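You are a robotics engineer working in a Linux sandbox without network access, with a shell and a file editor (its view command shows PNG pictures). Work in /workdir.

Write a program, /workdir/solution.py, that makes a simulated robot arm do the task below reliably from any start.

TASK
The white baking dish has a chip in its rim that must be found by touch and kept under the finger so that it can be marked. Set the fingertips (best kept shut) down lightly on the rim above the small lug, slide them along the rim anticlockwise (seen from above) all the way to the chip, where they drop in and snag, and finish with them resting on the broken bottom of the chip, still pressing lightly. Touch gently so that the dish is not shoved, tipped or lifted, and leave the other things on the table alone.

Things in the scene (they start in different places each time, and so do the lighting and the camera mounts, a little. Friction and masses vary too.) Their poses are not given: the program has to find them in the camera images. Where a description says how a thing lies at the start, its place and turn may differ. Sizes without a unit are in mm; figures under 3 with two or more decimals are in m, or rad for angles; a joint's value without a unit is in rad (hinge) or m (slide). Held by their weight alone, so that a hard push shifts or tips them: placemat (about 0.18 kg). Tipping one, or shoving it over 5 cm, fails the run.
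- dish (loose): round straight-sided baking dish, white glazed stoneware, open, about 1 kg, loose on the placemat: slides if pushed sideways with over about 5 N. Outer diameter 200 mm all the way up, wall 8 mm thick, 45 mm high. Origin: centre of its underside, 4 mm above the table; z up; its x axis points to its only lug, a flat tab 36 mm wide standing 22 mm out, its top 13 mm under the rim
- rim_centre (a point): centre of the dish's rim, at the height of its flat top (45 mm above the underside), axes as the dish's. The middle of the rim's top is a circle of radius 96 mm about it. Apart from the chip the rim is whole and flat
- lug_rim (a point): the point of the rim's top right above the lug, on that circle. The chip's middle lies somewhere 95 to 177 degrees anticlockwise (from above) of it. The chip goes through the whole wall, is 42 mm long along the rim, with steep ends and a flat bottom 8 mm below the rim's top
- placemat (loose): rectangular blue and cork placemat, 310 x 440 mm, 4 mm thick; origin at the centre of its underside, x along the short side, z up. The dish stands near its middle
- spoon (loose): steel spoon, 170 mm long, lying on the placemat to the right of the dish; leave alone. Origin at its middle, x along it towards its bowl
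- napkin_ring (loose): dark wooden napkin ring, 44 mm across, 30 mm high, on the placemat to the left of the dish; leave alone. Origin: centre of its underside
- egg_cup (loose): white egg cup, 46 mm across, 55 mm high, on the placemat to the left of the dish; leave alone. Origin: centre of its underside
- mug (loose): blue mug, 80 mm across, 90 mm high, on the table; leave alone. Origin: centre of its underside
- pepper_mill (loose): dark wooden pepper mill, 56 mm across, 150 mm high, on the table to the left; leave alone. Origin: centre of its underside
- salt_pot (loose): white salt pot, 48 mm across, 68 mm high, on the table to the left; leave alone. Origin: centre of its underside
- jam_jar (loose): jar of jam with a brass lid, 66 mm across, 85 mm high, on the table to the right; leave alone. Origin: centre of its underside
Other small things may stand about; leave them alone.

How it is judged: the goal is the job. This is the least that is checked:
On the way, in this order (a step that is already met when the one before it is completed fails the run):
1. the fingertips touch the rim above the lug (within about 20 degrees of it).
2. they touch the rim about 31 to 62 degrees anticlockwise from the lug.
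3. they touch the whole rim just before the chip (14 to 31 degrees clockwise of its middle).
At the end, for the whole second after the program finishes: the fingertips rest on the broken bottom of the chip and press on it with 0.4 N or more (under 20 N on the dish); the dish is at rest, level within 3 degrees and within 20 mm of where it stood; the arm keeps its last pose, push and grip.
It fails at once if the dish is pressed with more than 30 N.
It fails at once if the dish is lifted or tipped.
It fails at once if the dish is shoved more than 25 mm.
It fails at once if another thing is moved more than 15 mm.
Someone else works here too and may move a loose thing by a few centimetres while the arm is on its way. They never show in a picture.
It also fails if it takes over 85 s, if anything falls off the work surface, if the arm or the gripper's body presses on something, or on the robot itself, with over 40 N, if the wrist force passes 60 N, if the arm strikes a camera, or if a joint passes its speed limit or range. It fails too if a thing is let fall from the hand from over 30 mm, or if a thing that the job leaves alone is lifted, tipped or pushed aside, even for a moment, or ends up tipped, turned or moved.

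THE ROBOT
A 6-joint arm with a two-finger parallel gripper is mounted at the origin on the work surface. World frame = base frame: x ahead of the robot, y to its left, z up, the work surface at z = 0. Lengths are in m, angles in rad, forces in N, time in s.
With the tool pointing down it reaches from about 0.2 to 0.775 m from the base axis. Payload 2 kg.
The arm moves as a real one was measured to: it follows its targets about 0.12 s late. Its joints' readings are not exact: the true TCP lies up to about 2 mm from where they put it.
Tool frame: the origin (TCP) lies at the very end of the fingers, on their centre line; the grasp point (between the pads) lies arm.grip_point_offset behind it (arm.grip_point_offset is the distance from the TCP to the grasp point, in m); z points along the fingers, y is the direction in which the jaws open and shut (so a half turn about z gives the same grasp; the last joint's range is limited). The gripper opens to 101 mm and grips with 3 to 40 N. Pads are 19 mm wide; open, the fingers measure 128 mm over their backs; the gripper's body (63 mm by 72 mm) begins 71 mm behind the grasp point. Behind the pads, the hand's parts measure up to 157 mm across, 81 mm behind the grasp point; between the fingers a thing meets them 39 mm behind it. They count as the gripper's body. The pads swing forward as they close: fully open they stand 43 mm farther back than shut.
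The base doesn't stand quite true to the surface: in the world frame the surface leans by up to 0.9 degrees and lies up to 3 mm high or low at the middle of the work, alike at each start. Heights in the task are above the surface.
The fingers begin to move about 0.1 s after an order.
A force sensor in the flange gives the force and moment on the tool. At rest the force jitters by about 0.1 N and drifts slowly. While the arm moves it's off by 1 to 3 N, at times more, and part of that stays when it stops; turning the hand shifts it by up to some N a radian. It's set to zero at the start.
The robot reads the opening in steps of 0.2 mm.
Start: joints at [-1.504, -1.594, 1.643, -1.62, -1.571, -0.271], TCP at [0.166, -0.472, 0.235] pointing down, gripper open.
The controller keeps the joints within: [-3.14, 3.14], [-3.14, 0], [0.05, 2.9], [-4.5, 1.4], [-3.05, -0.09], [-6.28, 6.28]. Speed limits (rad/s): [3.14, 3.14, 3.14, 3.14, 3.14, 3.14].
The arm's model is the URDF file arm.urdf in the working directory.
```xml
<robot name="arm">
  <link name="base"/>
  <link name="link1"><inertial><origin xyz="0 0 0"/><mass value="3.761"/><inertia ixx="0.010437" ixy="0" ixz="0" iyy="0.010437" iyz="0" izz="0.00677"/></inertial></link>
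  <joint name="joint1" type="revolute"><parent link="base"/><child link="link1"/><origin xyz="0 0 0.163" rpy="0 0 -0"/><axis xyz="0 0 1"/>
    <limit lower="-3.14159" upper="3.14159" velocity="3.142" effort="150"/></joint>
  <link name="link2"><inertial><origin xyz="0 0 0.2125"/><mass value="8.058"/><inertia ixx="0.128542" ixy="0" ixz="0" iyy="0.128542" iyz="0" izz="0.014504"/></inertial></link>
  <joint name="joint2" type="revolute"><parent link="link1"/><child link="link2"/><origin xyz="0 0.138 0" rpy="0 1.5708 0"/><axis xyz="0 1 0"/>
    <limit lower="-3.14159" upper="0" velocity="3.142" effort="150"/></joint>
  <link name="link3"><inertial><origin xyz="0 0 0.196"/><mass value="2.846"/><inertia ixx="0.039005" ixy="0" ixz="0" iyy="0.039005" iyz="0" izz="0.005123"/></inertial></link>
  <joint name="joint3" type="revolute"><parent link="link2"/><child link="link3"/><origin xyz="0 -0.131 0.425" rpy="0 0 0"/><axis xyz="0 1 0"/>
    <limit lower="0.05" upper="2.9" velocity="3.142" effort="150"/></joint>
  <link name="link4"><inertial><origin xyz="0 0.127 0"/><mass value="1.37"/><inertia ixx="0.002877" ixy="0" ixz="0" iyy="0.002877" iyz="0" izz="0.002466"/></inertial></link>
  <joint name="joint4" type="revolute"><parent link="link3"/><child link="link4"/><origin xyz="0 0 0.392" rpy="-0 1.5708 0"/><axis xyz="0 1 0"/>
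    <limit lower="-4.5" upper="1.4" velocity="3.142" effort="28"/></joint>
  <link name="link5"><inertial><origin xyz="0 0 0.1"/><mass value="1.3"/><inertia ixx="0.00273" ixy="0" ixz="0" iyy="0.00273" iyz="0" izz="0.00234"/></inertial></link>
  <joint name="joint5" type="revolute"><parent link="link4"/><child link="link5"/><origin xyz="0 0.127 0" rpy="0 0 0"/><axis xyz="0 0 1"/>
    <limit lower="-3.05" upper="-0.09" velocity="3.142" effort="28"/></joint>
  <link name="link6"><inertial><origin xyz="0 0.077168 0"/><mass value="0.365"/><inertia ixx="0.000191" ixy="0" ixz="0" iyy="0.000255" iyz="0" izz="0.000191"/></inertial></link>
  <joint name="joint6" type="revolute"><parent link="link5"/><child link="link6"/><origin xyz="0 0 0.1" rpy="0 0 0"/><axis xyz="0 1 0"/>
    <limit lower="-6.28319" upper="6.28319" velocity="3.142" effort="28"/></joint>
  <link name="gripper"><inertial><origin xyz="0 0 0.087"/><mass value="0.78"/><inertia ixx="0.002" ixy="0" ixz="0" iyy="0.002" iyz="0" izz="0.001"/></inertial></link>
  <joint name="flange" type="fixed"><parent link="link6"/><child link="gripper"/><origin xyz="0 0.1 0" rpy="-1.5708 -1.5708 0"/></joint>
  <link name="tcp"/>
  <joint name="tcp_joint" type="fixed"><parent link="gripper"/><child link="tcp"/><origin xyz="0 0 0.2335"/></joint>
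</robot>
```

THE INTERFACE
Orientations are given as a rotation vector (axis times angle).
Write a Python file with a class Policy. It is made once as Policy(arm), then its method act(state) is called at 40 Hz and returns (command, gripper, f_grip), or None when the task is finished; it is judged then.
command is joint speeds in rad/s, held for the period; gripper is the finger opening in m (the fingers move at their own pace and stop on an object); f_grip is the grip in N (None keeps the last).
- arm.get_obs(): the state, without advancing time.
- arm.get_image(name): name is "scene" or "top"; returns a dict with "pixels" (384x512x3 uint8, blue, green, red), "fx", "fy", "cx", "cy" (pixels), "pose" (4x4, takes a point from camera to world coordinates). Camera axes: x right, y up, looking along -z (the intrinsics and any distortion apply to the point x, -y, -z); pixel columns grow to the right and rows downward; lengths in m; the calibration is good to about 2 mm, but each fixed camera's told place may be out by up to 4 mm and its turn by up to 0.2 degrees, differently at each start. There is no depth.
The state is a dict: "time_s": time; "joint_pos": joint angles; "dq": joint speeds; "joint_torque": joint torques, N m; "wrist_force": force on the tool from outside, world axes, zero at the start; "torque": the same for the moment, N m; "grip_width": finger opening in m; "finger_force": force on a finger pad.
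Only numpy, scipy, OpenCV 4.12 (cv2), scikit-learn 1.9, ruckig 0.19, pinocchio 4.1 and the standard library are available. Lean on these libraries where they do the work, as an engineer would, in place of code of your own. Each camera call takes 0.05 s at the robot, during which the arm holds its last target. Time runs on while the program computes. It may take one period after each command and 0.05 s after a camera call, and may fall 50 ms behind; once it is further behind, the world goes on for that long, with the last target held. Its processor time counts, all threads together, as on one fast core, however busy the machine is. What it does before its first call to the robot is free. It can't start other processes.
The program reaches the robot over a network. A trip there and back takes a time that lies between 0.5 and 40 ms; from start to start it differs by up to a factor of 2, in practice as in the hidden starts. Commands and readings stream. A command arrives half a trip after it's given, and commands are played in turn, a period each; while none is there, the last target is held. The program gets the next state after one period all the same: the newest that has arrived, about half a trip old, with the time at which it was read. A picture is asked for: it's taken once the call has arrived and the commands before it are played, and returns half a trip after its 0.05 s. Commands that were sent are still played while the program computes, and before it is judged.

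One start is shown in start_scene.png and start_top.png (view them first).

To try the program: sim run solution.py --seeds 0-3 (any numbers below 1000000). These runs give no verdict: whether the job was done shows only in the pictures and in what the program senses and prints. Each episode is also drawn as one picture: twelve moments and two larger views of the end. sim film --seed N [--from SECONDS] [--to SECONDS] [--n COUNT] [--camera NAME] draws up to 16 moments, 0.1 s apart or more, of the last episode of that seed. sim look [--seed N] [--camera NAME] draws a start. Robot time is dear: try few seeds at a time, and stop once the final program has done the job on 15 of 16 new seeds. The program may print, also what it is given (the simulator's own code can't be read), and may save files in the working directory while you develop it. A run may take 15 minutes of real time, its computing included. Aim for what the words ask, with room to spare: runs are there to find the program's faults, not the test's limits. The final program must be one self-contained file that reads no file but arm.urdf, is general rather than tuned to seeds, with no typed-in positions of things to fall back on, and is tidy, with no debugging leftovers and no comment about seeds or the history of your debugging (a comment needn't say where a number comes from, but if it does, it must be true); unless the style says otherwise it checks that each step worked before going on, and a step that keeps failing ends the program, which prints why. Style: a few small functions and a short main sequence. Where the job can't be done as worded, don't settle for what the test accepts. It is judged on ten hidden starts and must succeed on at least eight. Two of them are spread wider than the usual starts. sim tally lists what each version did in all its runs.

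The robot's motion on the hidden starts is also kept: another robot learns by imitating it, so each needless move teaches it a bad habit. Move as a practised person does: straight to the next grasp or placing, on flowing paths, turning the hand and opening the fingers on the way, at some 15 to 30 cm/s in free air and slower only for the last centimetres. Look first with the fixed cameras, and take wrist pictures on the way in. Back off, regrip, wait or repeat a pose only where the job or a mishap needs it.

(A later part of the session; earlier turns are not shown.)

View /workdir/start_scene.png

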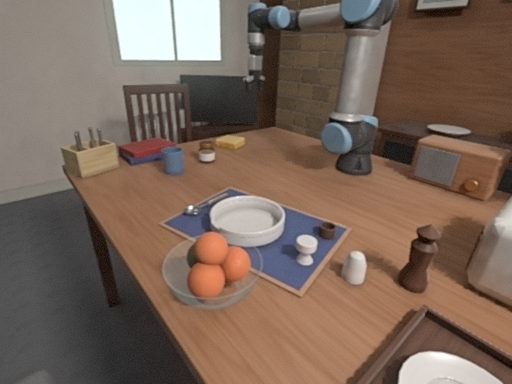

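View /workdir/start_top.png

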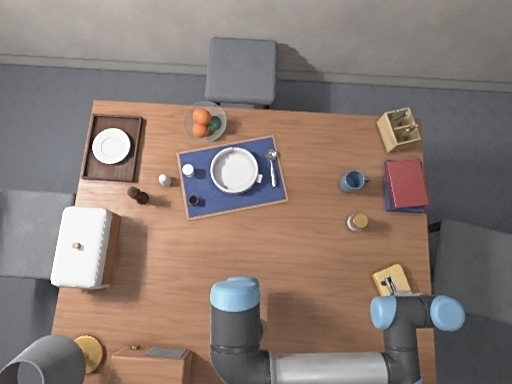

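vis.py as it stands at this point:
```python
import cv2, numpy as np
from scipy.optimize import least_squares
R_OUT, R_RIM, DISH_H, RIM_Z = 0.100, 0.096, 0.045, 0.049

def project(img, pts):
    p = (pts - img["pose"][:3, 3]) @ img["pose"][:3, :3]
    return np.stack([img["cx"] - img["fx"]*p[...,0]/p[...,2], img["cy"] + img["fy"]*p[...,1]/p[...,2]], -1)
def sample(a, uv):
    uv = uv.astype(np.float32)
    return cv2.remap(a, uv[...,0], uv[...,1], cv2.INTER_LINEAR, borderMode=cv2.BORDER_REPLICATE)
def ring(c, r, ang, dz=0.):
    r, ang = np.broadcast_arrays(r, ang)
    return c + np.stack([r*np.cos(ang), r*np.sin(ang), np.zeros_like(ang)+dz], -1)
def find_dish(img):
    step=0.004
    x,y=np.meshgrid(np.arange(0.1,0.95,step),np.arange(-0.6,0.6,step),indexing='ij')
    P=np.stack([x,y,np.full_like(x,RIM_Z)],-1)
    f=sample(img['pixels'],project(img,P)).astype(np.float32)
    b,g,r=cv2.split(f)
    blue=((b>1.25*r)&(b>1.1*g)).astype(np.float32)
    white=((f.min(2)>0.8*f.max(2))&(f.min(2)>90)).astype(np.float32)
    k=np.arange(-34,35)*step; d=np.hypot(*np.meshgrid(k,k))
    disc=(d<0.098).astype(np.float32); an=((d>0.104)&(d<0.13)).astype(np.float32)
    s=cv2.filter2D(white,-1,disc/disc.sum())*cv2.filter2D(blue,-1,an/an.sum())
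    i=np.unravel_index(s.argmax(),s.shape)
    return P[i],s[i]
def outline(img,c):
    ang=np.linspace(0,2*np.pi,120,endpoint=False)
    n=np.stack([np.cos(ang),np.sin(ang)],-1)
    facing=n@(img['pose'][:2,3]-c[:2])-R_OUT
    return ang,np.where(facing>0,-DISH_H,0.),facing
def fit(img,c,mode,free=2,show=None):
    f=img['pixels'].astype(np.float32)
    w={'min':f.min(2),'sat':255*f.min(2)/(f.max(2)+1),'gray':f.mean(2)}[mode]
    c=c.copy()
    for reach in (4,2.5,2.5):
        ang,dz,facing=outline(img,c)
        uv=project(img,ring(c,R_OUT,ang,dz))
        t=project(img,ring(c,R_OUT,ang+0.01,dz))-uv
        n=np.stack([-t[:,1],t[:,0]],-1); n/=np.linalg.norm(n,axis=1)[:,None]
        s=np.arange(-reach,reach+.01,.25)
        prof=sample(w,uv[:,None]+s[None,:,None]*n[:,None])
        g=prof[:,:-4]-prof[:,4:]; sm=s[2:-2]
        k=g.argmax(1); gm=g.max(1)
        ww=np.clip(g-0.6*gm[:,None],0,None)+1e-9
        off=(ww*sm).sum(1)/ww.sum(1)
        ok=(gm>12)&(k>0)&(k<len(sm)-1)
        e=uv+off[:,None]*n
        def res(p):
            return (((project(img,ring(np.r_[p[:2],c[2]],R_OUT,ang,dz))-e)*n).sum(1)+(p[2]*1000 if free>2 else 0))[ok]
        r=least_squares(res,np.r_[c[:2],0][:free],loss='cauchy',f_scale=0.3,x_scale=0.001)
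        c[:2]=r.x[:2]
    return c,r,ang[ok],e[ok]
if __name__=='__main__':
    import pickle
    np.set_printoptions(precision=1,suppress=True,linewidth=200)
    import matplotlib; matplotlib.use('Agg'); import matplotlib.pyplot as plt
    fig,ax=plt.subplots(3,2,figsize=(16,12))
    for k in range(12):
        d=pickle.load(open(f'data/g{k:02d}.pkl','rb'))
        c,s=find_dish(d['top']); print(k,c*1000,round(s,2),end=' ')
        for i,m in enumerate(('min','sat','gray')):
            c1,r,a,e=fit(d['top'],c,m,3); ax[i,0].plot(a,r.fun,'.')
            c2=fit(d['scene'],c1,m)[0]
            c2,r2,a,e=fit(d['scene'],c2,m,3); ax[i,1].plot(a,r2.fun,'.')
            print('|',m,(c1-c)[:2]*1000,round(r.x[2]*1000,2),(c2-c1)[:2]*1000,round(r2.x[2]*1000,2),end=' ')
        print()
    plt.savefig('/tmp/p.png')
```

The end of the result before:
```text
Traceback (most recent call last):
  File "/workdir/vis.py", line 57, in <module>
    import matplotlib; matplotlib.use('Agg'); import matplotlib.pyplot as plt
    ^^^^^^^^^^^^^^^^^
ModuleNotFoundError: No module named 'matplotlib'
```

```bash
cd /workdir; cat > plot.py <<'E'
import cv2,numpy as np
COL=[(200,0,0),(0,140,0),(0,0,220),(0,150,200),(160,0,160),(90,90,90)]
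def panel(series,title='',w=1500,h=230,dots=False,ylim=None):
    im=np.full((h,w,3),255,np.uint8)
    xs=np.concatenate([s[0] for s in series]); ys=np.concatenate([s[1] for s in series])
    x0,x1=xs.min(),xs.max(); y0,y1=ylim or (np.nanmin(ys),np.nanmax(ys)+1e-9)
    X=lambda x:60+(x-x0)/(x1-x0)*(w-70); Y=lambda y:h-20-(y-y0)/(y1-y0)*(h-35)
    def ticks(a,b,n):
        s=(b-a)/n; m=10**np.floor(np.log10(s)); s=m*min((1,2,5,10),key=lambda k:abs(k*m-s)); return np.arange(np.ceil(a/s)*s,b,s)
    for t in ticks(x0,x1,20):
        cv2.line(im,(int(X(t)),0),(int(X(t)),h-20),(225,)*3); cv2.putText(im,f'{t:.4g}',(int(X(t))-8,h-5),0,.4,(0,0,0))
    for t in ticks(y0,y1,7):
        cv2.line(im,(60,int(Y(t))),(w,int(Y(t))),(225,)*3); cv2.putText(im,f'{round(t,6):.4g}',(2,int(Y(t))+4),0,.4,(0,0,0))
    for i,(x,y) in enumerate(series):
        p=np.stack([X(np.asarray(x)),np.clip(Y(np.nan_to_num(y)),-1e4,1e4)],1).astype(np.int32)
        if dots:
            for q in p: cv2.circle(im,tuple(map(int,q)),1,COL[i%6],-1)
        else: cv2.polylines(im,[p],False,COL[i%6],1,cv2.LINE_AA)
    cv2.putText(im,title,(70,12),0,.5,(0,0,0))
    return im
E
python3 - <<'E'
import re
s=open('vis.py').read()
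s=s[:s.index("if __name__")]
open('vis.py','w').write(s)
from vis import *
from plot import *
import pickle
np.set_printoptions(precision=1,suppress=True,linewidth=200)
A={}
for k in range(12):
    d=pickle.load(open(f'data/g{k:02d}.pkl','rb'))
    c,s=find_dish(d['top']); print(k,c*1000,round(s,2),end=' ')
    for i,m in enumerate(('min','sat','gray')):
        c1,r,a,e=fit(d['top'],c,m,3); A.setdefault(m+'top',[]).append((a,r.fun))
        c2=fit(d['scene'],c1,m)[0]
        c2,r2,a,e=fit(d['scene'],c2,m,3); A.setdefault(m+'scene',[]).append((a,r2.fun))
        print('|',m,(c1-c)[:2]*1000,round(r.x[2]*1000,2),(c2-c1)[:2]*1000,round(r2.x[2]*1000,2),end=' ')
    print()
cv2.imwrite('/tmp/p.png',np.vstack([panel(v,k,dots=True,ylim=(-2,2),h=190) for k,v in A.items()]))
E
```

View /tmp/p.png

```text
0 [580.  76.  49.] 0.83 | min [6.2 4. ] -0.28 [-11.8  -6.3] -0.43 | sat [5.4 2.5] 0.11 [-9.8 -4.3] 0.17 | gray [6.2 4. ] -0.27 [-11.9  -6.3] -0.45 
1 [576. 168.  49.] 0.92 | min [6.2 3.8] -0.65 [ 5.9 -4.3] -1.1 | sat [3.  2.7] 0.01 [ 9.6 -3. ] -0.74 | gray [6.3 3.8] -0.65 [ 5.8 -4.4] -1.1 
2 [568.  52.  49.] 0.96 | min [4.4 3.5] -0.46 [-4.7  5.5] -0.95 | sat [3.4 2.4] 0.1 [-3.2  6.5] -0.42 | gray [4.4 3.5] -0.46 [-4.8  5.5] -0.97 
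3 [652. -12.  49.] 0.73 | min [5.8 3.6] -0.37 [-0.7  4.7] -0.57 | sat [5.3 3.1] 0.09 [-0.2  4.9] 0.11 | gray [5.8 3.6] -0.36 [-0.9  4.7] -0.61 
4 [552. -36.  49.] 0.91 | min [1.6 1.8] -0.36 [-1.1 -1.8] -0.48 | sat [1.1 0.5] 0.09 [-0.5 -0.5] 0.12 | gray [1.6 1.9] -0.36 [-1.1 -1.8] -0.51 
5 [668.  32.  49.] 0.73 | min [ 8.3 -0.1] -0.64 [ 0.5 -0.2] -0.61 | sat [ 6.  -0.8] 0.06 [2.8 0.4] -0.12 | gray [ 8.4 -0.1] -0.65 [ 0.3 -0.2] -0.62 
6 [468.  52.  49.] 0.73 | min [-1.2  4.7] -0.16 [ 0.7 -0.9] -0.4 | sat [-0.7  3.6] 0.25 [1.5 1. ] -0.08 | gray [-1.2  4.7] -0.17 [ 0.7 -0.9] -0.41 
7 [464. 140.  49.] 0.9 | min [6.2 3.1] -0.28 [-6.  -0.1] -0.49 | sat [5.3 1.7] 0.11 [-4.2  0.7] 0.05 | gray [6.3 3.1] -0.27 [-6.1 -0.1] -0.51 
8 [548. 156.  49.] 0.9 | min [3.1 3.5] -0.27 [1.5 2.9] -0.87 | sat [2.9 2.2] 0.12 [2.7 4.6] -0.23 | gray [3.1 3.5] -0.27 [1.5 2.9] -0.89 
9 [508.  96.  49.] 0.91 | min [6.7 1.2] -0.27 [-8.7  1.2] -0.72 | sat [5.2 0.2] 0.19 [-6.8  2.6] -0.11 | gray [6.8 1.2] -0.27 [-8.9  1.2] -0.74 
10 [ 500. -148.   49.] 0.89 | min [ 5.1 -3.4] -0.28 [-2.8  2.1] -0.57 | sat [ 5.  -4.2] 0.21 [-2.   3.5] -0.14 | gray [ 5.1 -3.4] -0.28 [-2.7  2. ] -0.58 
11 [500. 104.  49.] 0.86 | min [0.6 1.9] -0.26 [ 1.4 -2.2] -0.54 | sat [-0.7  0.9] 0.12 [ 3.5 -0.9] -0.18 | gray [0.7 1.9] -0.25 [ 1.2 -2.2] -0.56
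```

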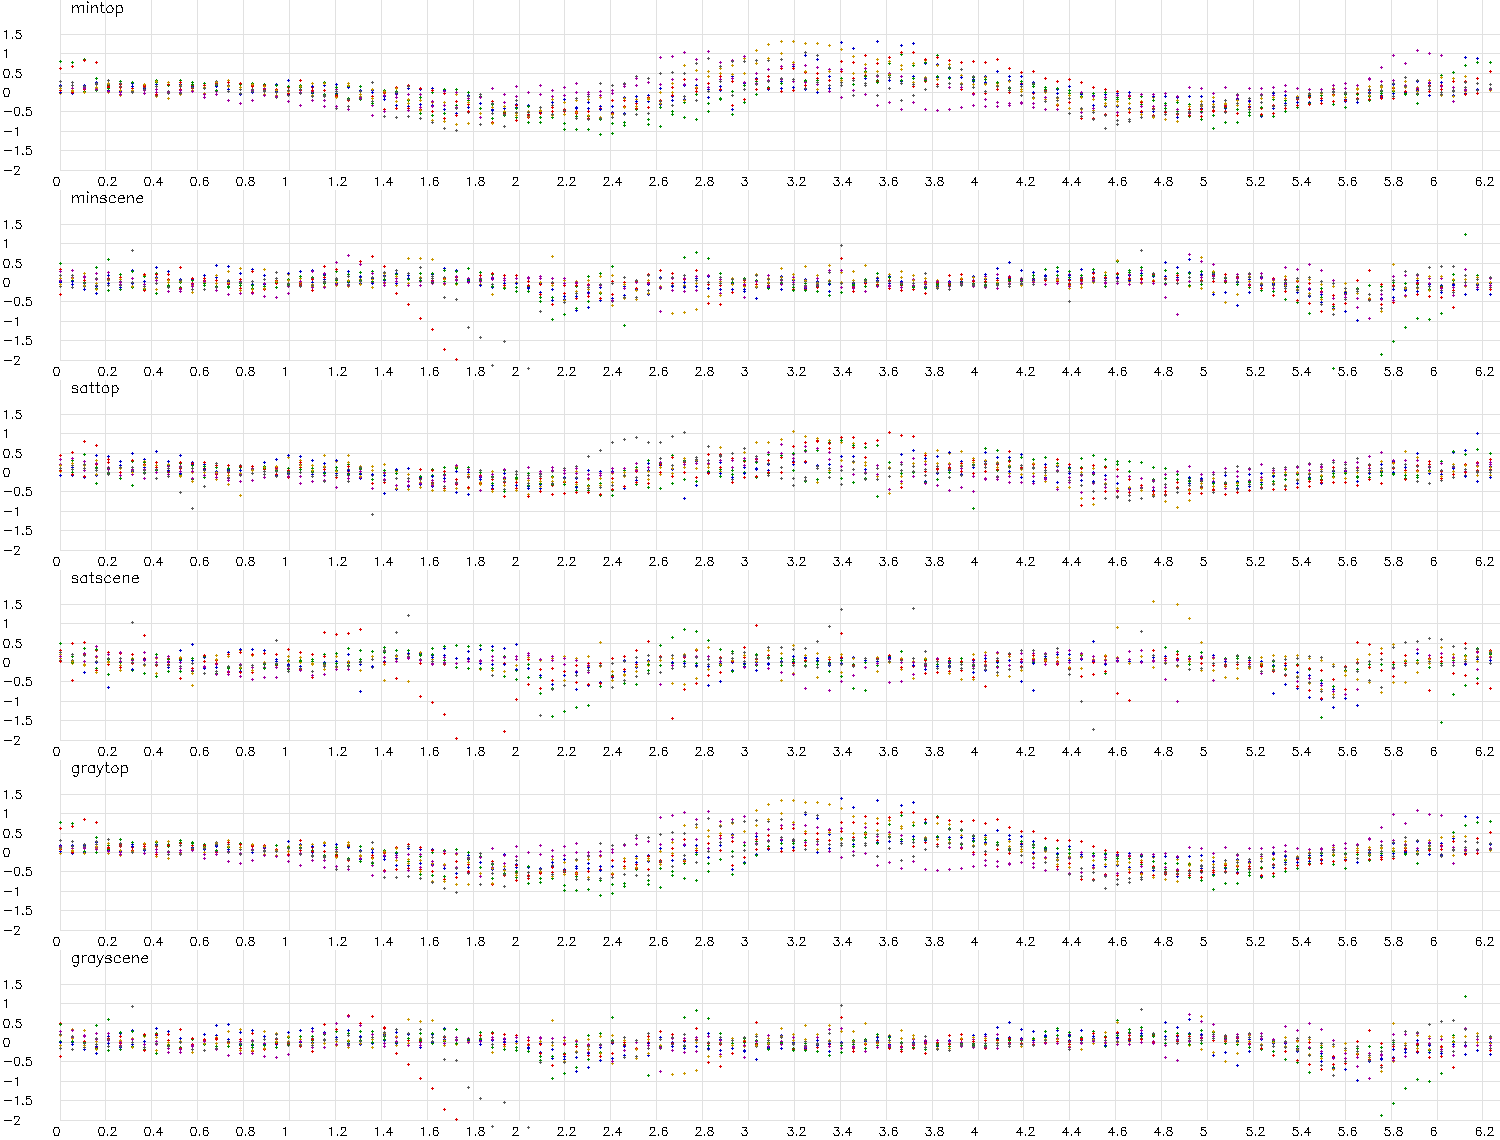

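```bash
cd /workdir; cat > exp1.py <<'E'
import pickle, glob, numpy as np, pinocchio as pin
exec(open('vis.py').read())
DT=0.025
def find_lug(img,c):
    ang=np.radians(np.arange(360.))
    w=img['pixels'].min(2).astype(np.float32)
    p=sample(w,project(img,ring(c,np.linspace(.108,.118,5)[:,None],ang[None],-.013))).mean(0)
    from scipy.ndimage import uniform_filter1d as u
    return ang[u(p,19,mode='wrap').argmax()]
def down(yaw):
    c,s=np.cos(yaw),np.sin(yaw)
    return np.array([[c,s,0],[s,-c,0],[0,0,-1.]])
class Policy:
    def __init__(s,arm):
        s.arm=arm; s.m=pin.buildModelFromUrdf('arm.urdf'); s.d=s.m.createData(); s.f=s.m.getFrameId('tcp')
        s.g=s.main(); s.log=[]; s.ph=0; s.im={}
    def fk(s,q):
        pin.framesForwardKinematics(s.m,s.d,q); M=s.d.oMf[s.f]; return M.translation.copy(),M.rotation.copy()
    def go(s,p,yaw):
        q=s.q.copy()
        for _ in range(3):
            x,R=s.fk(q); J=pin.computeFrameJacobian(s.m,s.d,q,s.f,pin.LOCAL_WORLD_ALIGNED)
            q+=np.linalg.solve(J,np.r_[p-x,pin.log3(down(yaw)@R.T)])
        v=(q-s.q)/DT; s.q=q; s.p=p.copy(); s.yaw=yaw
        return v,0.,10.
    def act(s,st):
        s.st=st
        r=next(s.g,None)
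        s.log.append(np.r_[st['time_s'],s.ph,s.p,s.yaw,s.fk(st['joint_pos'])[0],st['wrist_force'],st['torque'],st['joint_pos'],st['joint_torque'],s.q])
        if r is None:
            pickle.dump((np.array(s.log),s.im),open(f"data/e{len(glob.glob('data/e*')):02d}.pkl",'wb'))
        return r
    def move(s,p,yaw,T):
        p0,y0=s.p.copy(),s.yaw; n=int(T/DT)
        for i in range(1,n+1):
            u=i/n; u=u**3*(10-15*u+6*u*u); yield s.go(p0+(p-p0)*u,y0+(yaw-y0)*u)
    def hold(s,T):
        F=[]
        for i in range(int(T/DT)):
            yield s.go(s.p,s.yaw); F.append(s.st['wrist_force'])
        return np.mean(F[-6:],0)
    def main(s):
        s.q=s.st['joint_pos'].copy(); s.p,R=s.fk(s.q); s.yaw=np.arctan2(R[1,0],R[0,0]); print(R)
        top=s.arm.get_image('top'); sc=s.arm.get_image('scene')
        c,_=find_dish(top); c=fit(top,c,'min')[0]; a=find_lug(top,c); print(c,np.degrees(a))
        yaw=a+np.pi/2; yaw=s.yaw+(yaw-s.yaw+np.pi/2)%np.pi-np.pi/2
        yield from s.move(ring(c,R_RIM,a,.1),yaw,3.5)
        yield from s.move(ring(c,R_RIM,a,.02),yaw,1)
        s.im={'top0':top,'sc0':sc,'top':s.arm.get_image('top'),'sc':s.arm.get_image('scene')}
        yield from s.hold(.5)
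        # free-air arcs
        s.ph=1
        for i in range(120):
            b=i*DT*.02/R_RIM; yield s.go(ring(c,R_RIM,a+b,.02),yaw+b)
        yield from s.hold(.5)
        s.ph=2
        for i in range(120):
            b2=b-i*DT*.02/R_RIM; yield s.go(ring(c,R_RIM,a+b2,.02),yaw+b)
        yield from s.move(ring(c,R_RIM,a,.012),yaw,1)
        F0=yield from s.hold(.6)
        s.ph=3
        while (s.st['wrist_force']-F0)[2]<2.5 and s.p[2]>.035:
            yield s.go(s.p-[0,0,.003*DT],yaw)
        yield from s.hold(.8)
        s.im['touch']=s.arm.get_image('scene')
        s.ph=4
        b=0
        while b<3.3:
            F=s.st['wrist_force']-F0
            if np.hypot(*F[:2])>6 or s.p[2]<.03: break
            b+=DT*.012/R_RIM
            p=ring(c,R_RIM,a+b); p[2]=s.p[2]+DT*np.clip(.0006*(F[2]-3),-.004,.004)
            yield s.go(p,yaw+b)
        s.ph=5
        yield from s.hold(1)
        yield from s.move(s.p+[0,0,.015],s.yaw,1)
        yield from s.hold(.6)
E
cat > show.py <<'E'
import pickle,sys
from plot import *
L=pickle.load(open(sys.argv[1],'rb'))[0]
t0,t1=(float(sys.argv[2]),float(sys.argv[3])) if len(sys.argv)>2 else (0,1e9)
L=L[(L[:,0]>=t0)&(L[:,0]<=t1)]
t=L[:,0]; yaw=L[:,5]
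fx=L[:,9]*np.cos(yaw)+L[:,10]*np.sin(yaw); fy=-L[:,9]*np.sin(yaw)+L[:,10]*np.cos(yaw)
zl=max(L[:,4].min()*1000-1,0)
cv2.imwrite('/tmp/p.png',np.vstack([panel([(t,L[:,1]),(t,yaw)],'phase,yaw',h=120),panel([(t,L[:,4]*1e3),(t,L[:,8]*1e3)],'z cmd, meas',ylim=(zl,min(zl+16,L[:,4].max()*1000+1))),
panel([(t,L[:,11])],'Fz',h=280),panel([(t,L[:,9]),(t,L[:,10]),(t,fx),(t,fy)],'Fx Fy world(b,g); tool (r,y)'),panel([(t,L[:,12+i]) for i in range(3)],'M')]))
E
sim run exp1.py --seeds 2; python3 show.py data/e00.pkl
```

View /tmp/p.png

```text
seed 2: ran (22.93 s)
  peaks (forces smoothed over 0.04 s; joint_speed as a share of its limit): {'wrist_N': 9.99, 'joint_speed': 0.35}
  printed:
    [[ 3.31412227e-01 -9.43486055e-01 -7.37479323e-06]
     [-9.43486055e-01 -3.31412227e-01  2.20365168e-06]
     [-4.52321127e-06  6.22769747e-06 -1.00000000e+00]]
    [0.57033504 0.05501903 0.049     ] 242.0
seed 2 drawn, picture: /workdir/pics/film_13_2.png
1 run
```

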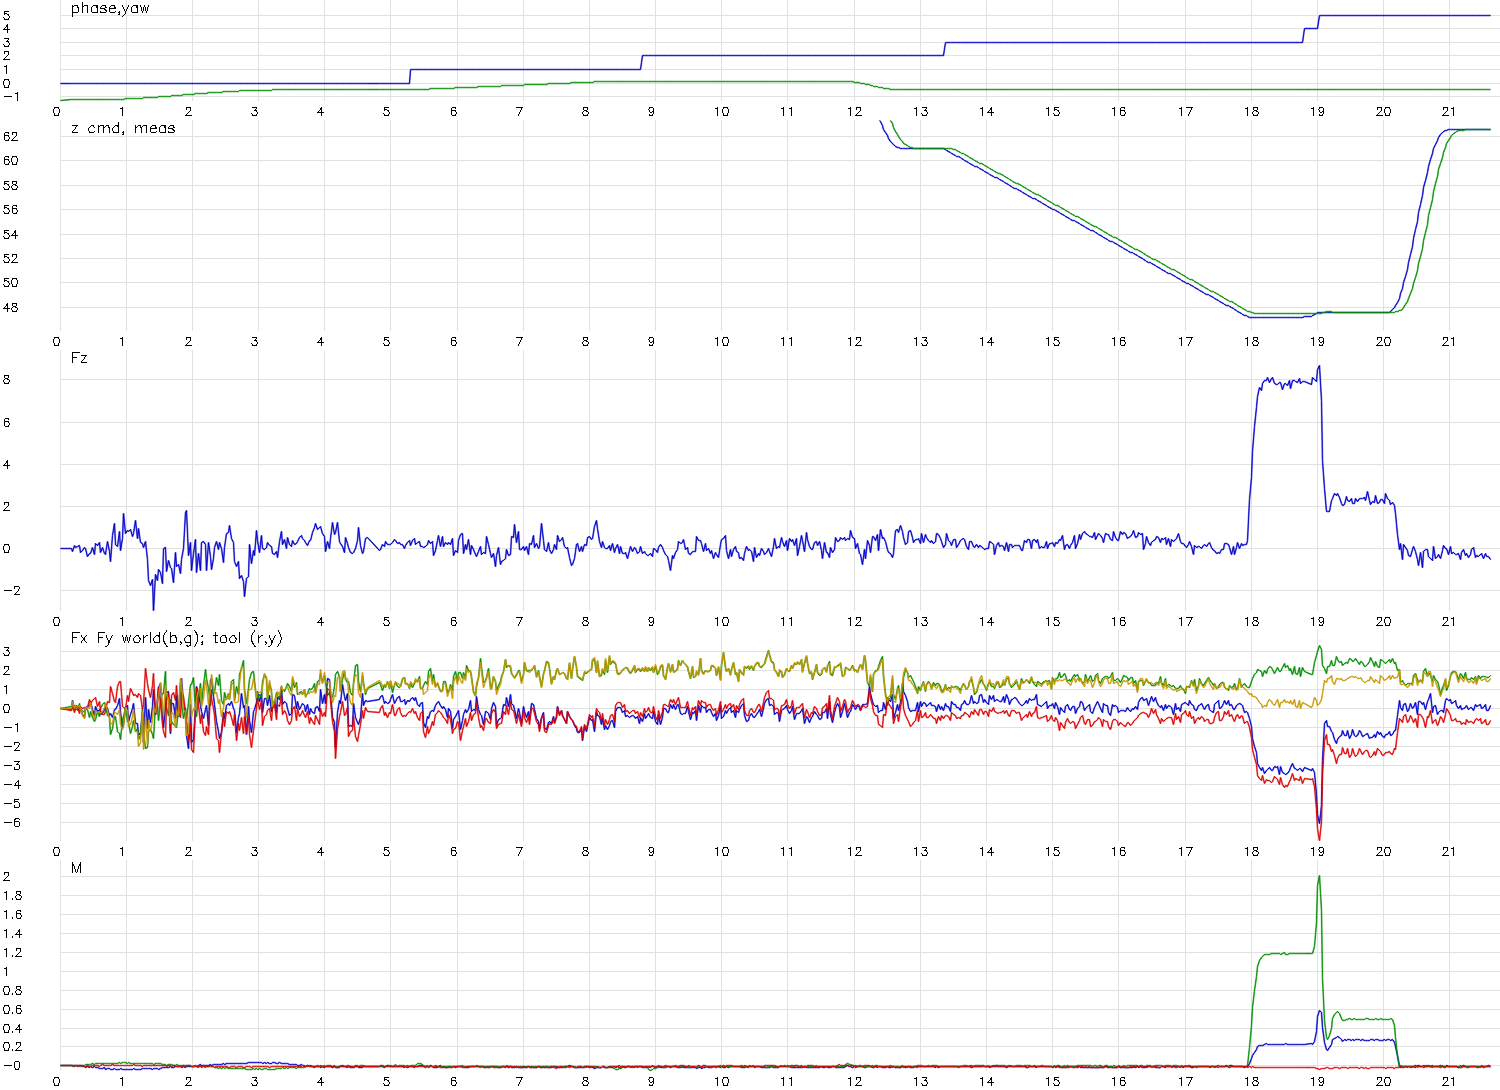

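View /workdir/pics/film_13_2.png

```bash
cd /workdir; python3 show.py data/e00.pkl 0 17.8; python3 -c "
import pickle,cv2,numpy as np
L,im=pickle.load(open('data/e00.pkl','rb'))
np.set_printoptions(precision=3,suppress=True,linewidth=200)
m=(L[:,0]>17.8)&(L[:,0]<19.5)
X=L[m]; print(np.c_[X[:,0],X[:,4]*1e3,(X[:,6:9]-X[:,2:5])*1e3,X[:,9:15]])
cv2.imwrite('/tmp/z.png',np.hstack([cv2.resize(im['top']['pixels'][60:300,130:350],(880,960),interpolation=2),cv2.resize(im['touch']['pixels'][100:260,170:320],(900,960),interpolation=2)]))
"
```

View /tmp/p.png

View /tmp/z.png

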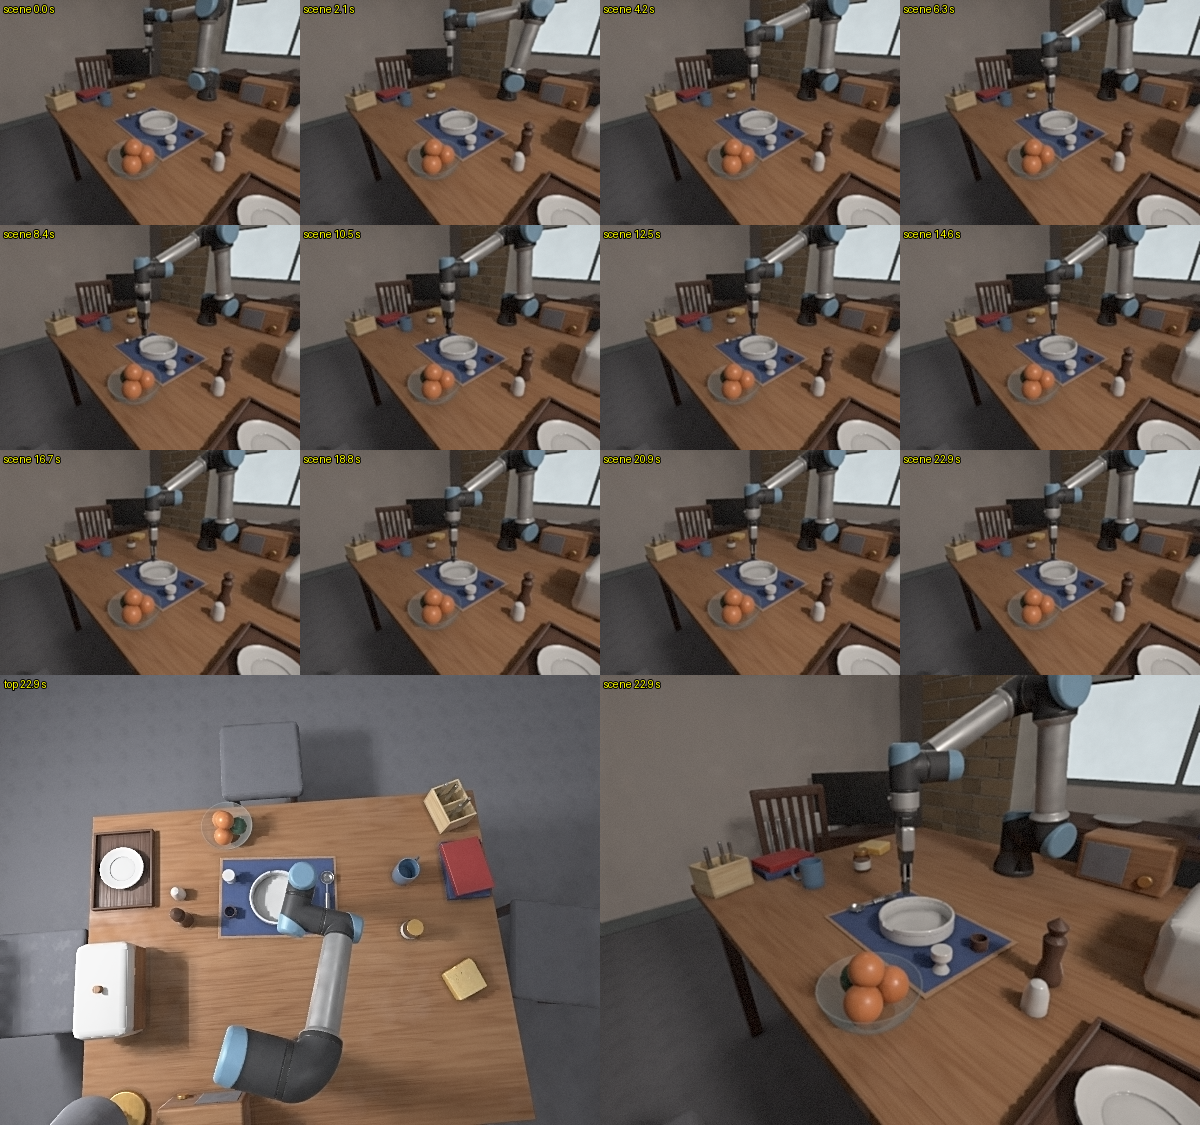

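```text
[[17.825 47.575 -0.005 -0.     0.468  0.257  1.606  0.01  -0.01  -0.005 -0.002]
 [17.85  47.5    0.002 -0.003  0.479  0.202  1.146  0.227 -0.012 -0.006 -0.005]
 [17.875 47.425 -0.    -0.002  0.472  0.17   1.215  0.129 -0.009 -0.003 -0.005]
 [17.9   47.35  -0.002 -0.006  0.472 -0.199  1.342  0.182 -0.016 -0.005 -0.009]
 [17.925 47.275  0.001 -0.002  0.475 -0.154  1.186  0.165 -0.008 -0.002 -0.011]
 [17.95  47.2    0.    -0.002  0.475 -0.181  1.131  0.371 -0.006  0.007 -0.013]
 [17.975 47.125  0.006 -0.008  0.485 -0.534  1.129  2.305  0.02   0.199 -0.012]
 [18.    47.125  0.016 -0.02   0.452 -0.959  1.413  3.366  0.075  0.428 -0.012]
 [18.025 47.125  0.026 -0.021  0.422 -1.598  1.602  4.606  0.112  0.615 -0.008]
 [18.05  47.125  0.03  -0.031  0.393 -1.981  1.805  5.806  0.147  0.794 -0.013]
 [18.075 47.125  0.039 -0.031  0.374 -2.326  1.892  6.693  0.178  0.95  -0.017]
 [18.1   47.125  0.044 -0.037  0.363 -2.87   2.086  7.227  0.203  1.052 -0.016]
 [18.125 47.125  0.049 -0.037  0.36  -3.129  2.016  7.656  0.215  1.113 -0.022]
 [18.15  47.125  0.052 -0.042  0.361 -3.246  1.981  7.489  0.215  1.143 -0.013]
 [18.175 47.125  0.052 -0.035  0.354 -3.104  1.728  7.853  0.22   1.157 -0.019]
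 [18.2   47.125  0.055 -0.036  0.357 -3.412  1.995  7.969  0.224  1.174 -0.016]
 [18.225 47.125  0.052 -0.035  0.353 -3.272  1.869  7.994  0.232  1.178 -0.017]
 [18.25  47.125  0.05  -0.035  0.349 -3.192  2.086  8.137  0.222  1.179 -0.015]
 [18.275 47.125  0.051 -0.035  0.355 -3.118  2.207  7.879  0.227  1.178 -0.014]
 [18.3   47.125  0.055 -0.036  0.356 -3.27   2.155  8.054  0.223  1.184 -0.015]
 [18.325 47.125  0.049 -0.034  0.351 -3.257  2.056  8.094  0.224  1.185 -0.018]
 [18.35  47.125  0.053 -0.036  0.352 -3.07   1.85   7.812  0.229  1.186 -0.017]
 [18.375 47.125  0.053 -0.036  0.352 -3.088  2.074  7.764  0.228  1.185 -0.019]
 [18.4   47.125  0.053 -0.036  0.352 -3.072  2.166  7.775  0.227  1.187 -0.018]
 [18.425 47.125  0.053 -0.036  0.352 -3.503  1.954  7.885  0.226  1.189 -0.018]
 [18.45  47.125  0.053 -0.036  0.352 -3.066  1.985  7.897  0.228  1.177 -0.015]
 [18.475 47.125  0.053 -0.036  0.352 -3.352  2.177  7.531  0.227  1.192 -0.017]
 [18.5   47.125  0.053 -0.036  0.352 -3.427  2.381  7.808  0.226  1.196 -0.016]
 [18.525 47.125  0.053 -0.036  0.352 -3.453  2.195  7.813  0.234  1.179 -0.014]
 [18.55  47.125  0.053 -0.036  0.352 -3.428  2.272  7.723  0.224  1.182 -0.021]
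 [18.575 47.125  0.053 -0.036  0.352 -3.268  2.043  7.966  0.224  1.191 -0.014]
 [18.6   47.125  0.053 -0.036  0.352 -3.104  2.146  7.587  0.223  1.186 -0.018]
 [18.625 47.125  0.053 -0.036  0.352 -2.918  1.798  7.96   0.223  1.186 -0.017]
 [18.65  47.125  0.053 -0.036  0.352 -3.145  2.225  7.994  0.227  1.184 -0.013]
 [18.675 47.125  0.053 -0.036  0.352 -3.182  1.84   7.933  0.227  1.187 -0.014]
 [18.7   47.125  0.053 -0.036  0.352 -3.273  1.807  7.893  0.23   1.186 -0.013]
 [18.725 47.125  0.053 -0.036  0.352 -3.148  2.182  8.082  0.227  1.184 -0.013]
 [18.75  47.125  0.053 -0.036  0.352 -3.166  1.718  7.812  0.228  1.188 -0.017]
 [18.775 47.125  0.053 -0.036  0.352 -3.336  2.173  7.918  0.225  1.188 -0.017]
 [18.8   47.193 -0.212  0.105  0.284 -3.109  1.975  7.934  0.223  1.189 -0.013]
 [18.908 47.259 -0.478  0.244  0.218 -3.261  1.798  7.789  0.232  1.185 -0.014]
 [18.933 47.33  -0.744  0.383  0.147 -3.184  1.821  8.135  0.224  1.189 -0.014]
 [18.958 47.399 -1.     0.511  0.083 -3.379  2.422  8.017  0.258  1.261 -0.02 ]
 [18.983 47.467 -1.237  0.624  0.015 -4.543  2.834  7.926  0.36   1.517 -0.024]
 [19.008 47.544 -1.466  0.72  -0.065 -5.585  3.043  8.502  0.522  1.909 -0.031]
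 [19.033 47.544 -1.41   0.667 -0.06  -6.074  3.368  8.709  0.589  2.019 -0.034]
 [19.058 47.544 -1.255  0.614 -0.043 -5.102  3.125  7.024  0.562  1.639 -0.031]
 [19.083 47.544 -0.997  0.526 -0.002 -2.729  2.31   4.185  0.403  0.929 -0.028]
 [19.108 47.544 -0.681  0.397  0.039 -0.793  2.103  2.865  0.245  0.475 -0.023]
 [19.133 47.544 -0.428  0.281  0.061 -0.602  1.85   1.746  0.175  0.298 -0.02 ]
 [19.158 47.544 -0.264  0.184  0.065 -0.951  2.253  1.733  0.166  0.275 -0.015]
 [19.183 47.544 -0.157  0.13   0.065 -0.953  2.248  1.729  0.192  0.32  -0.026]
 [19.208 47.544 -0.103  0.104  0.061 -1.231  2.566  2.28   0.231  0.392 -0.023]
 [19.233 47.544 -0.093  0.098  0.051 -1.261  2.277  2.372  0.279  0.496 -0.023]
 [19.258 47.544 -0.092  0.098  0.048 -1.638  2.267  2.585  0.288  0.546 -0.017]
 [19.283 47.544 -0.084  0.1    0.05  -1.863  2.74   2.524  0.303  0.564 -0.021]
 [19.308 47.544 -0.089  0.101  0.044 -1.612  2.614  2.588  0.306  0.576 -0.013]
 [19.333 47.544 -0.081  0.099  0.053 -1.489  2.468  2.426  0.295  0.551 -0.023]
 [19.358 47.544 -0.072  0.096  0.053 -1.435  2.492  2.149  0.274  0.503 -0.021]
 [19.383 47.544 -0.064  0.093  0.053 -1.158  2.277  2.049  0.259  0.479 -0.021]
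 [19.408 47.544 -0.057  0.08   0.054 -1.424  2.38   2.095  0.274  0.478 -0.018]
 [19.433 47.544 -0.057  0.08   0.054 -1.406  2.422  2.452  0.274  0.492 -0.014]
 [19.458 47.544 -0.059  0.085  0.053 -1.132  2.383  2.292  0.279  0.494 -0.026]
 [19.483 47.544 -0.053  0.083  0.058 -1.565  2.638  2.232  0.276  0.497 -0.016]]
```

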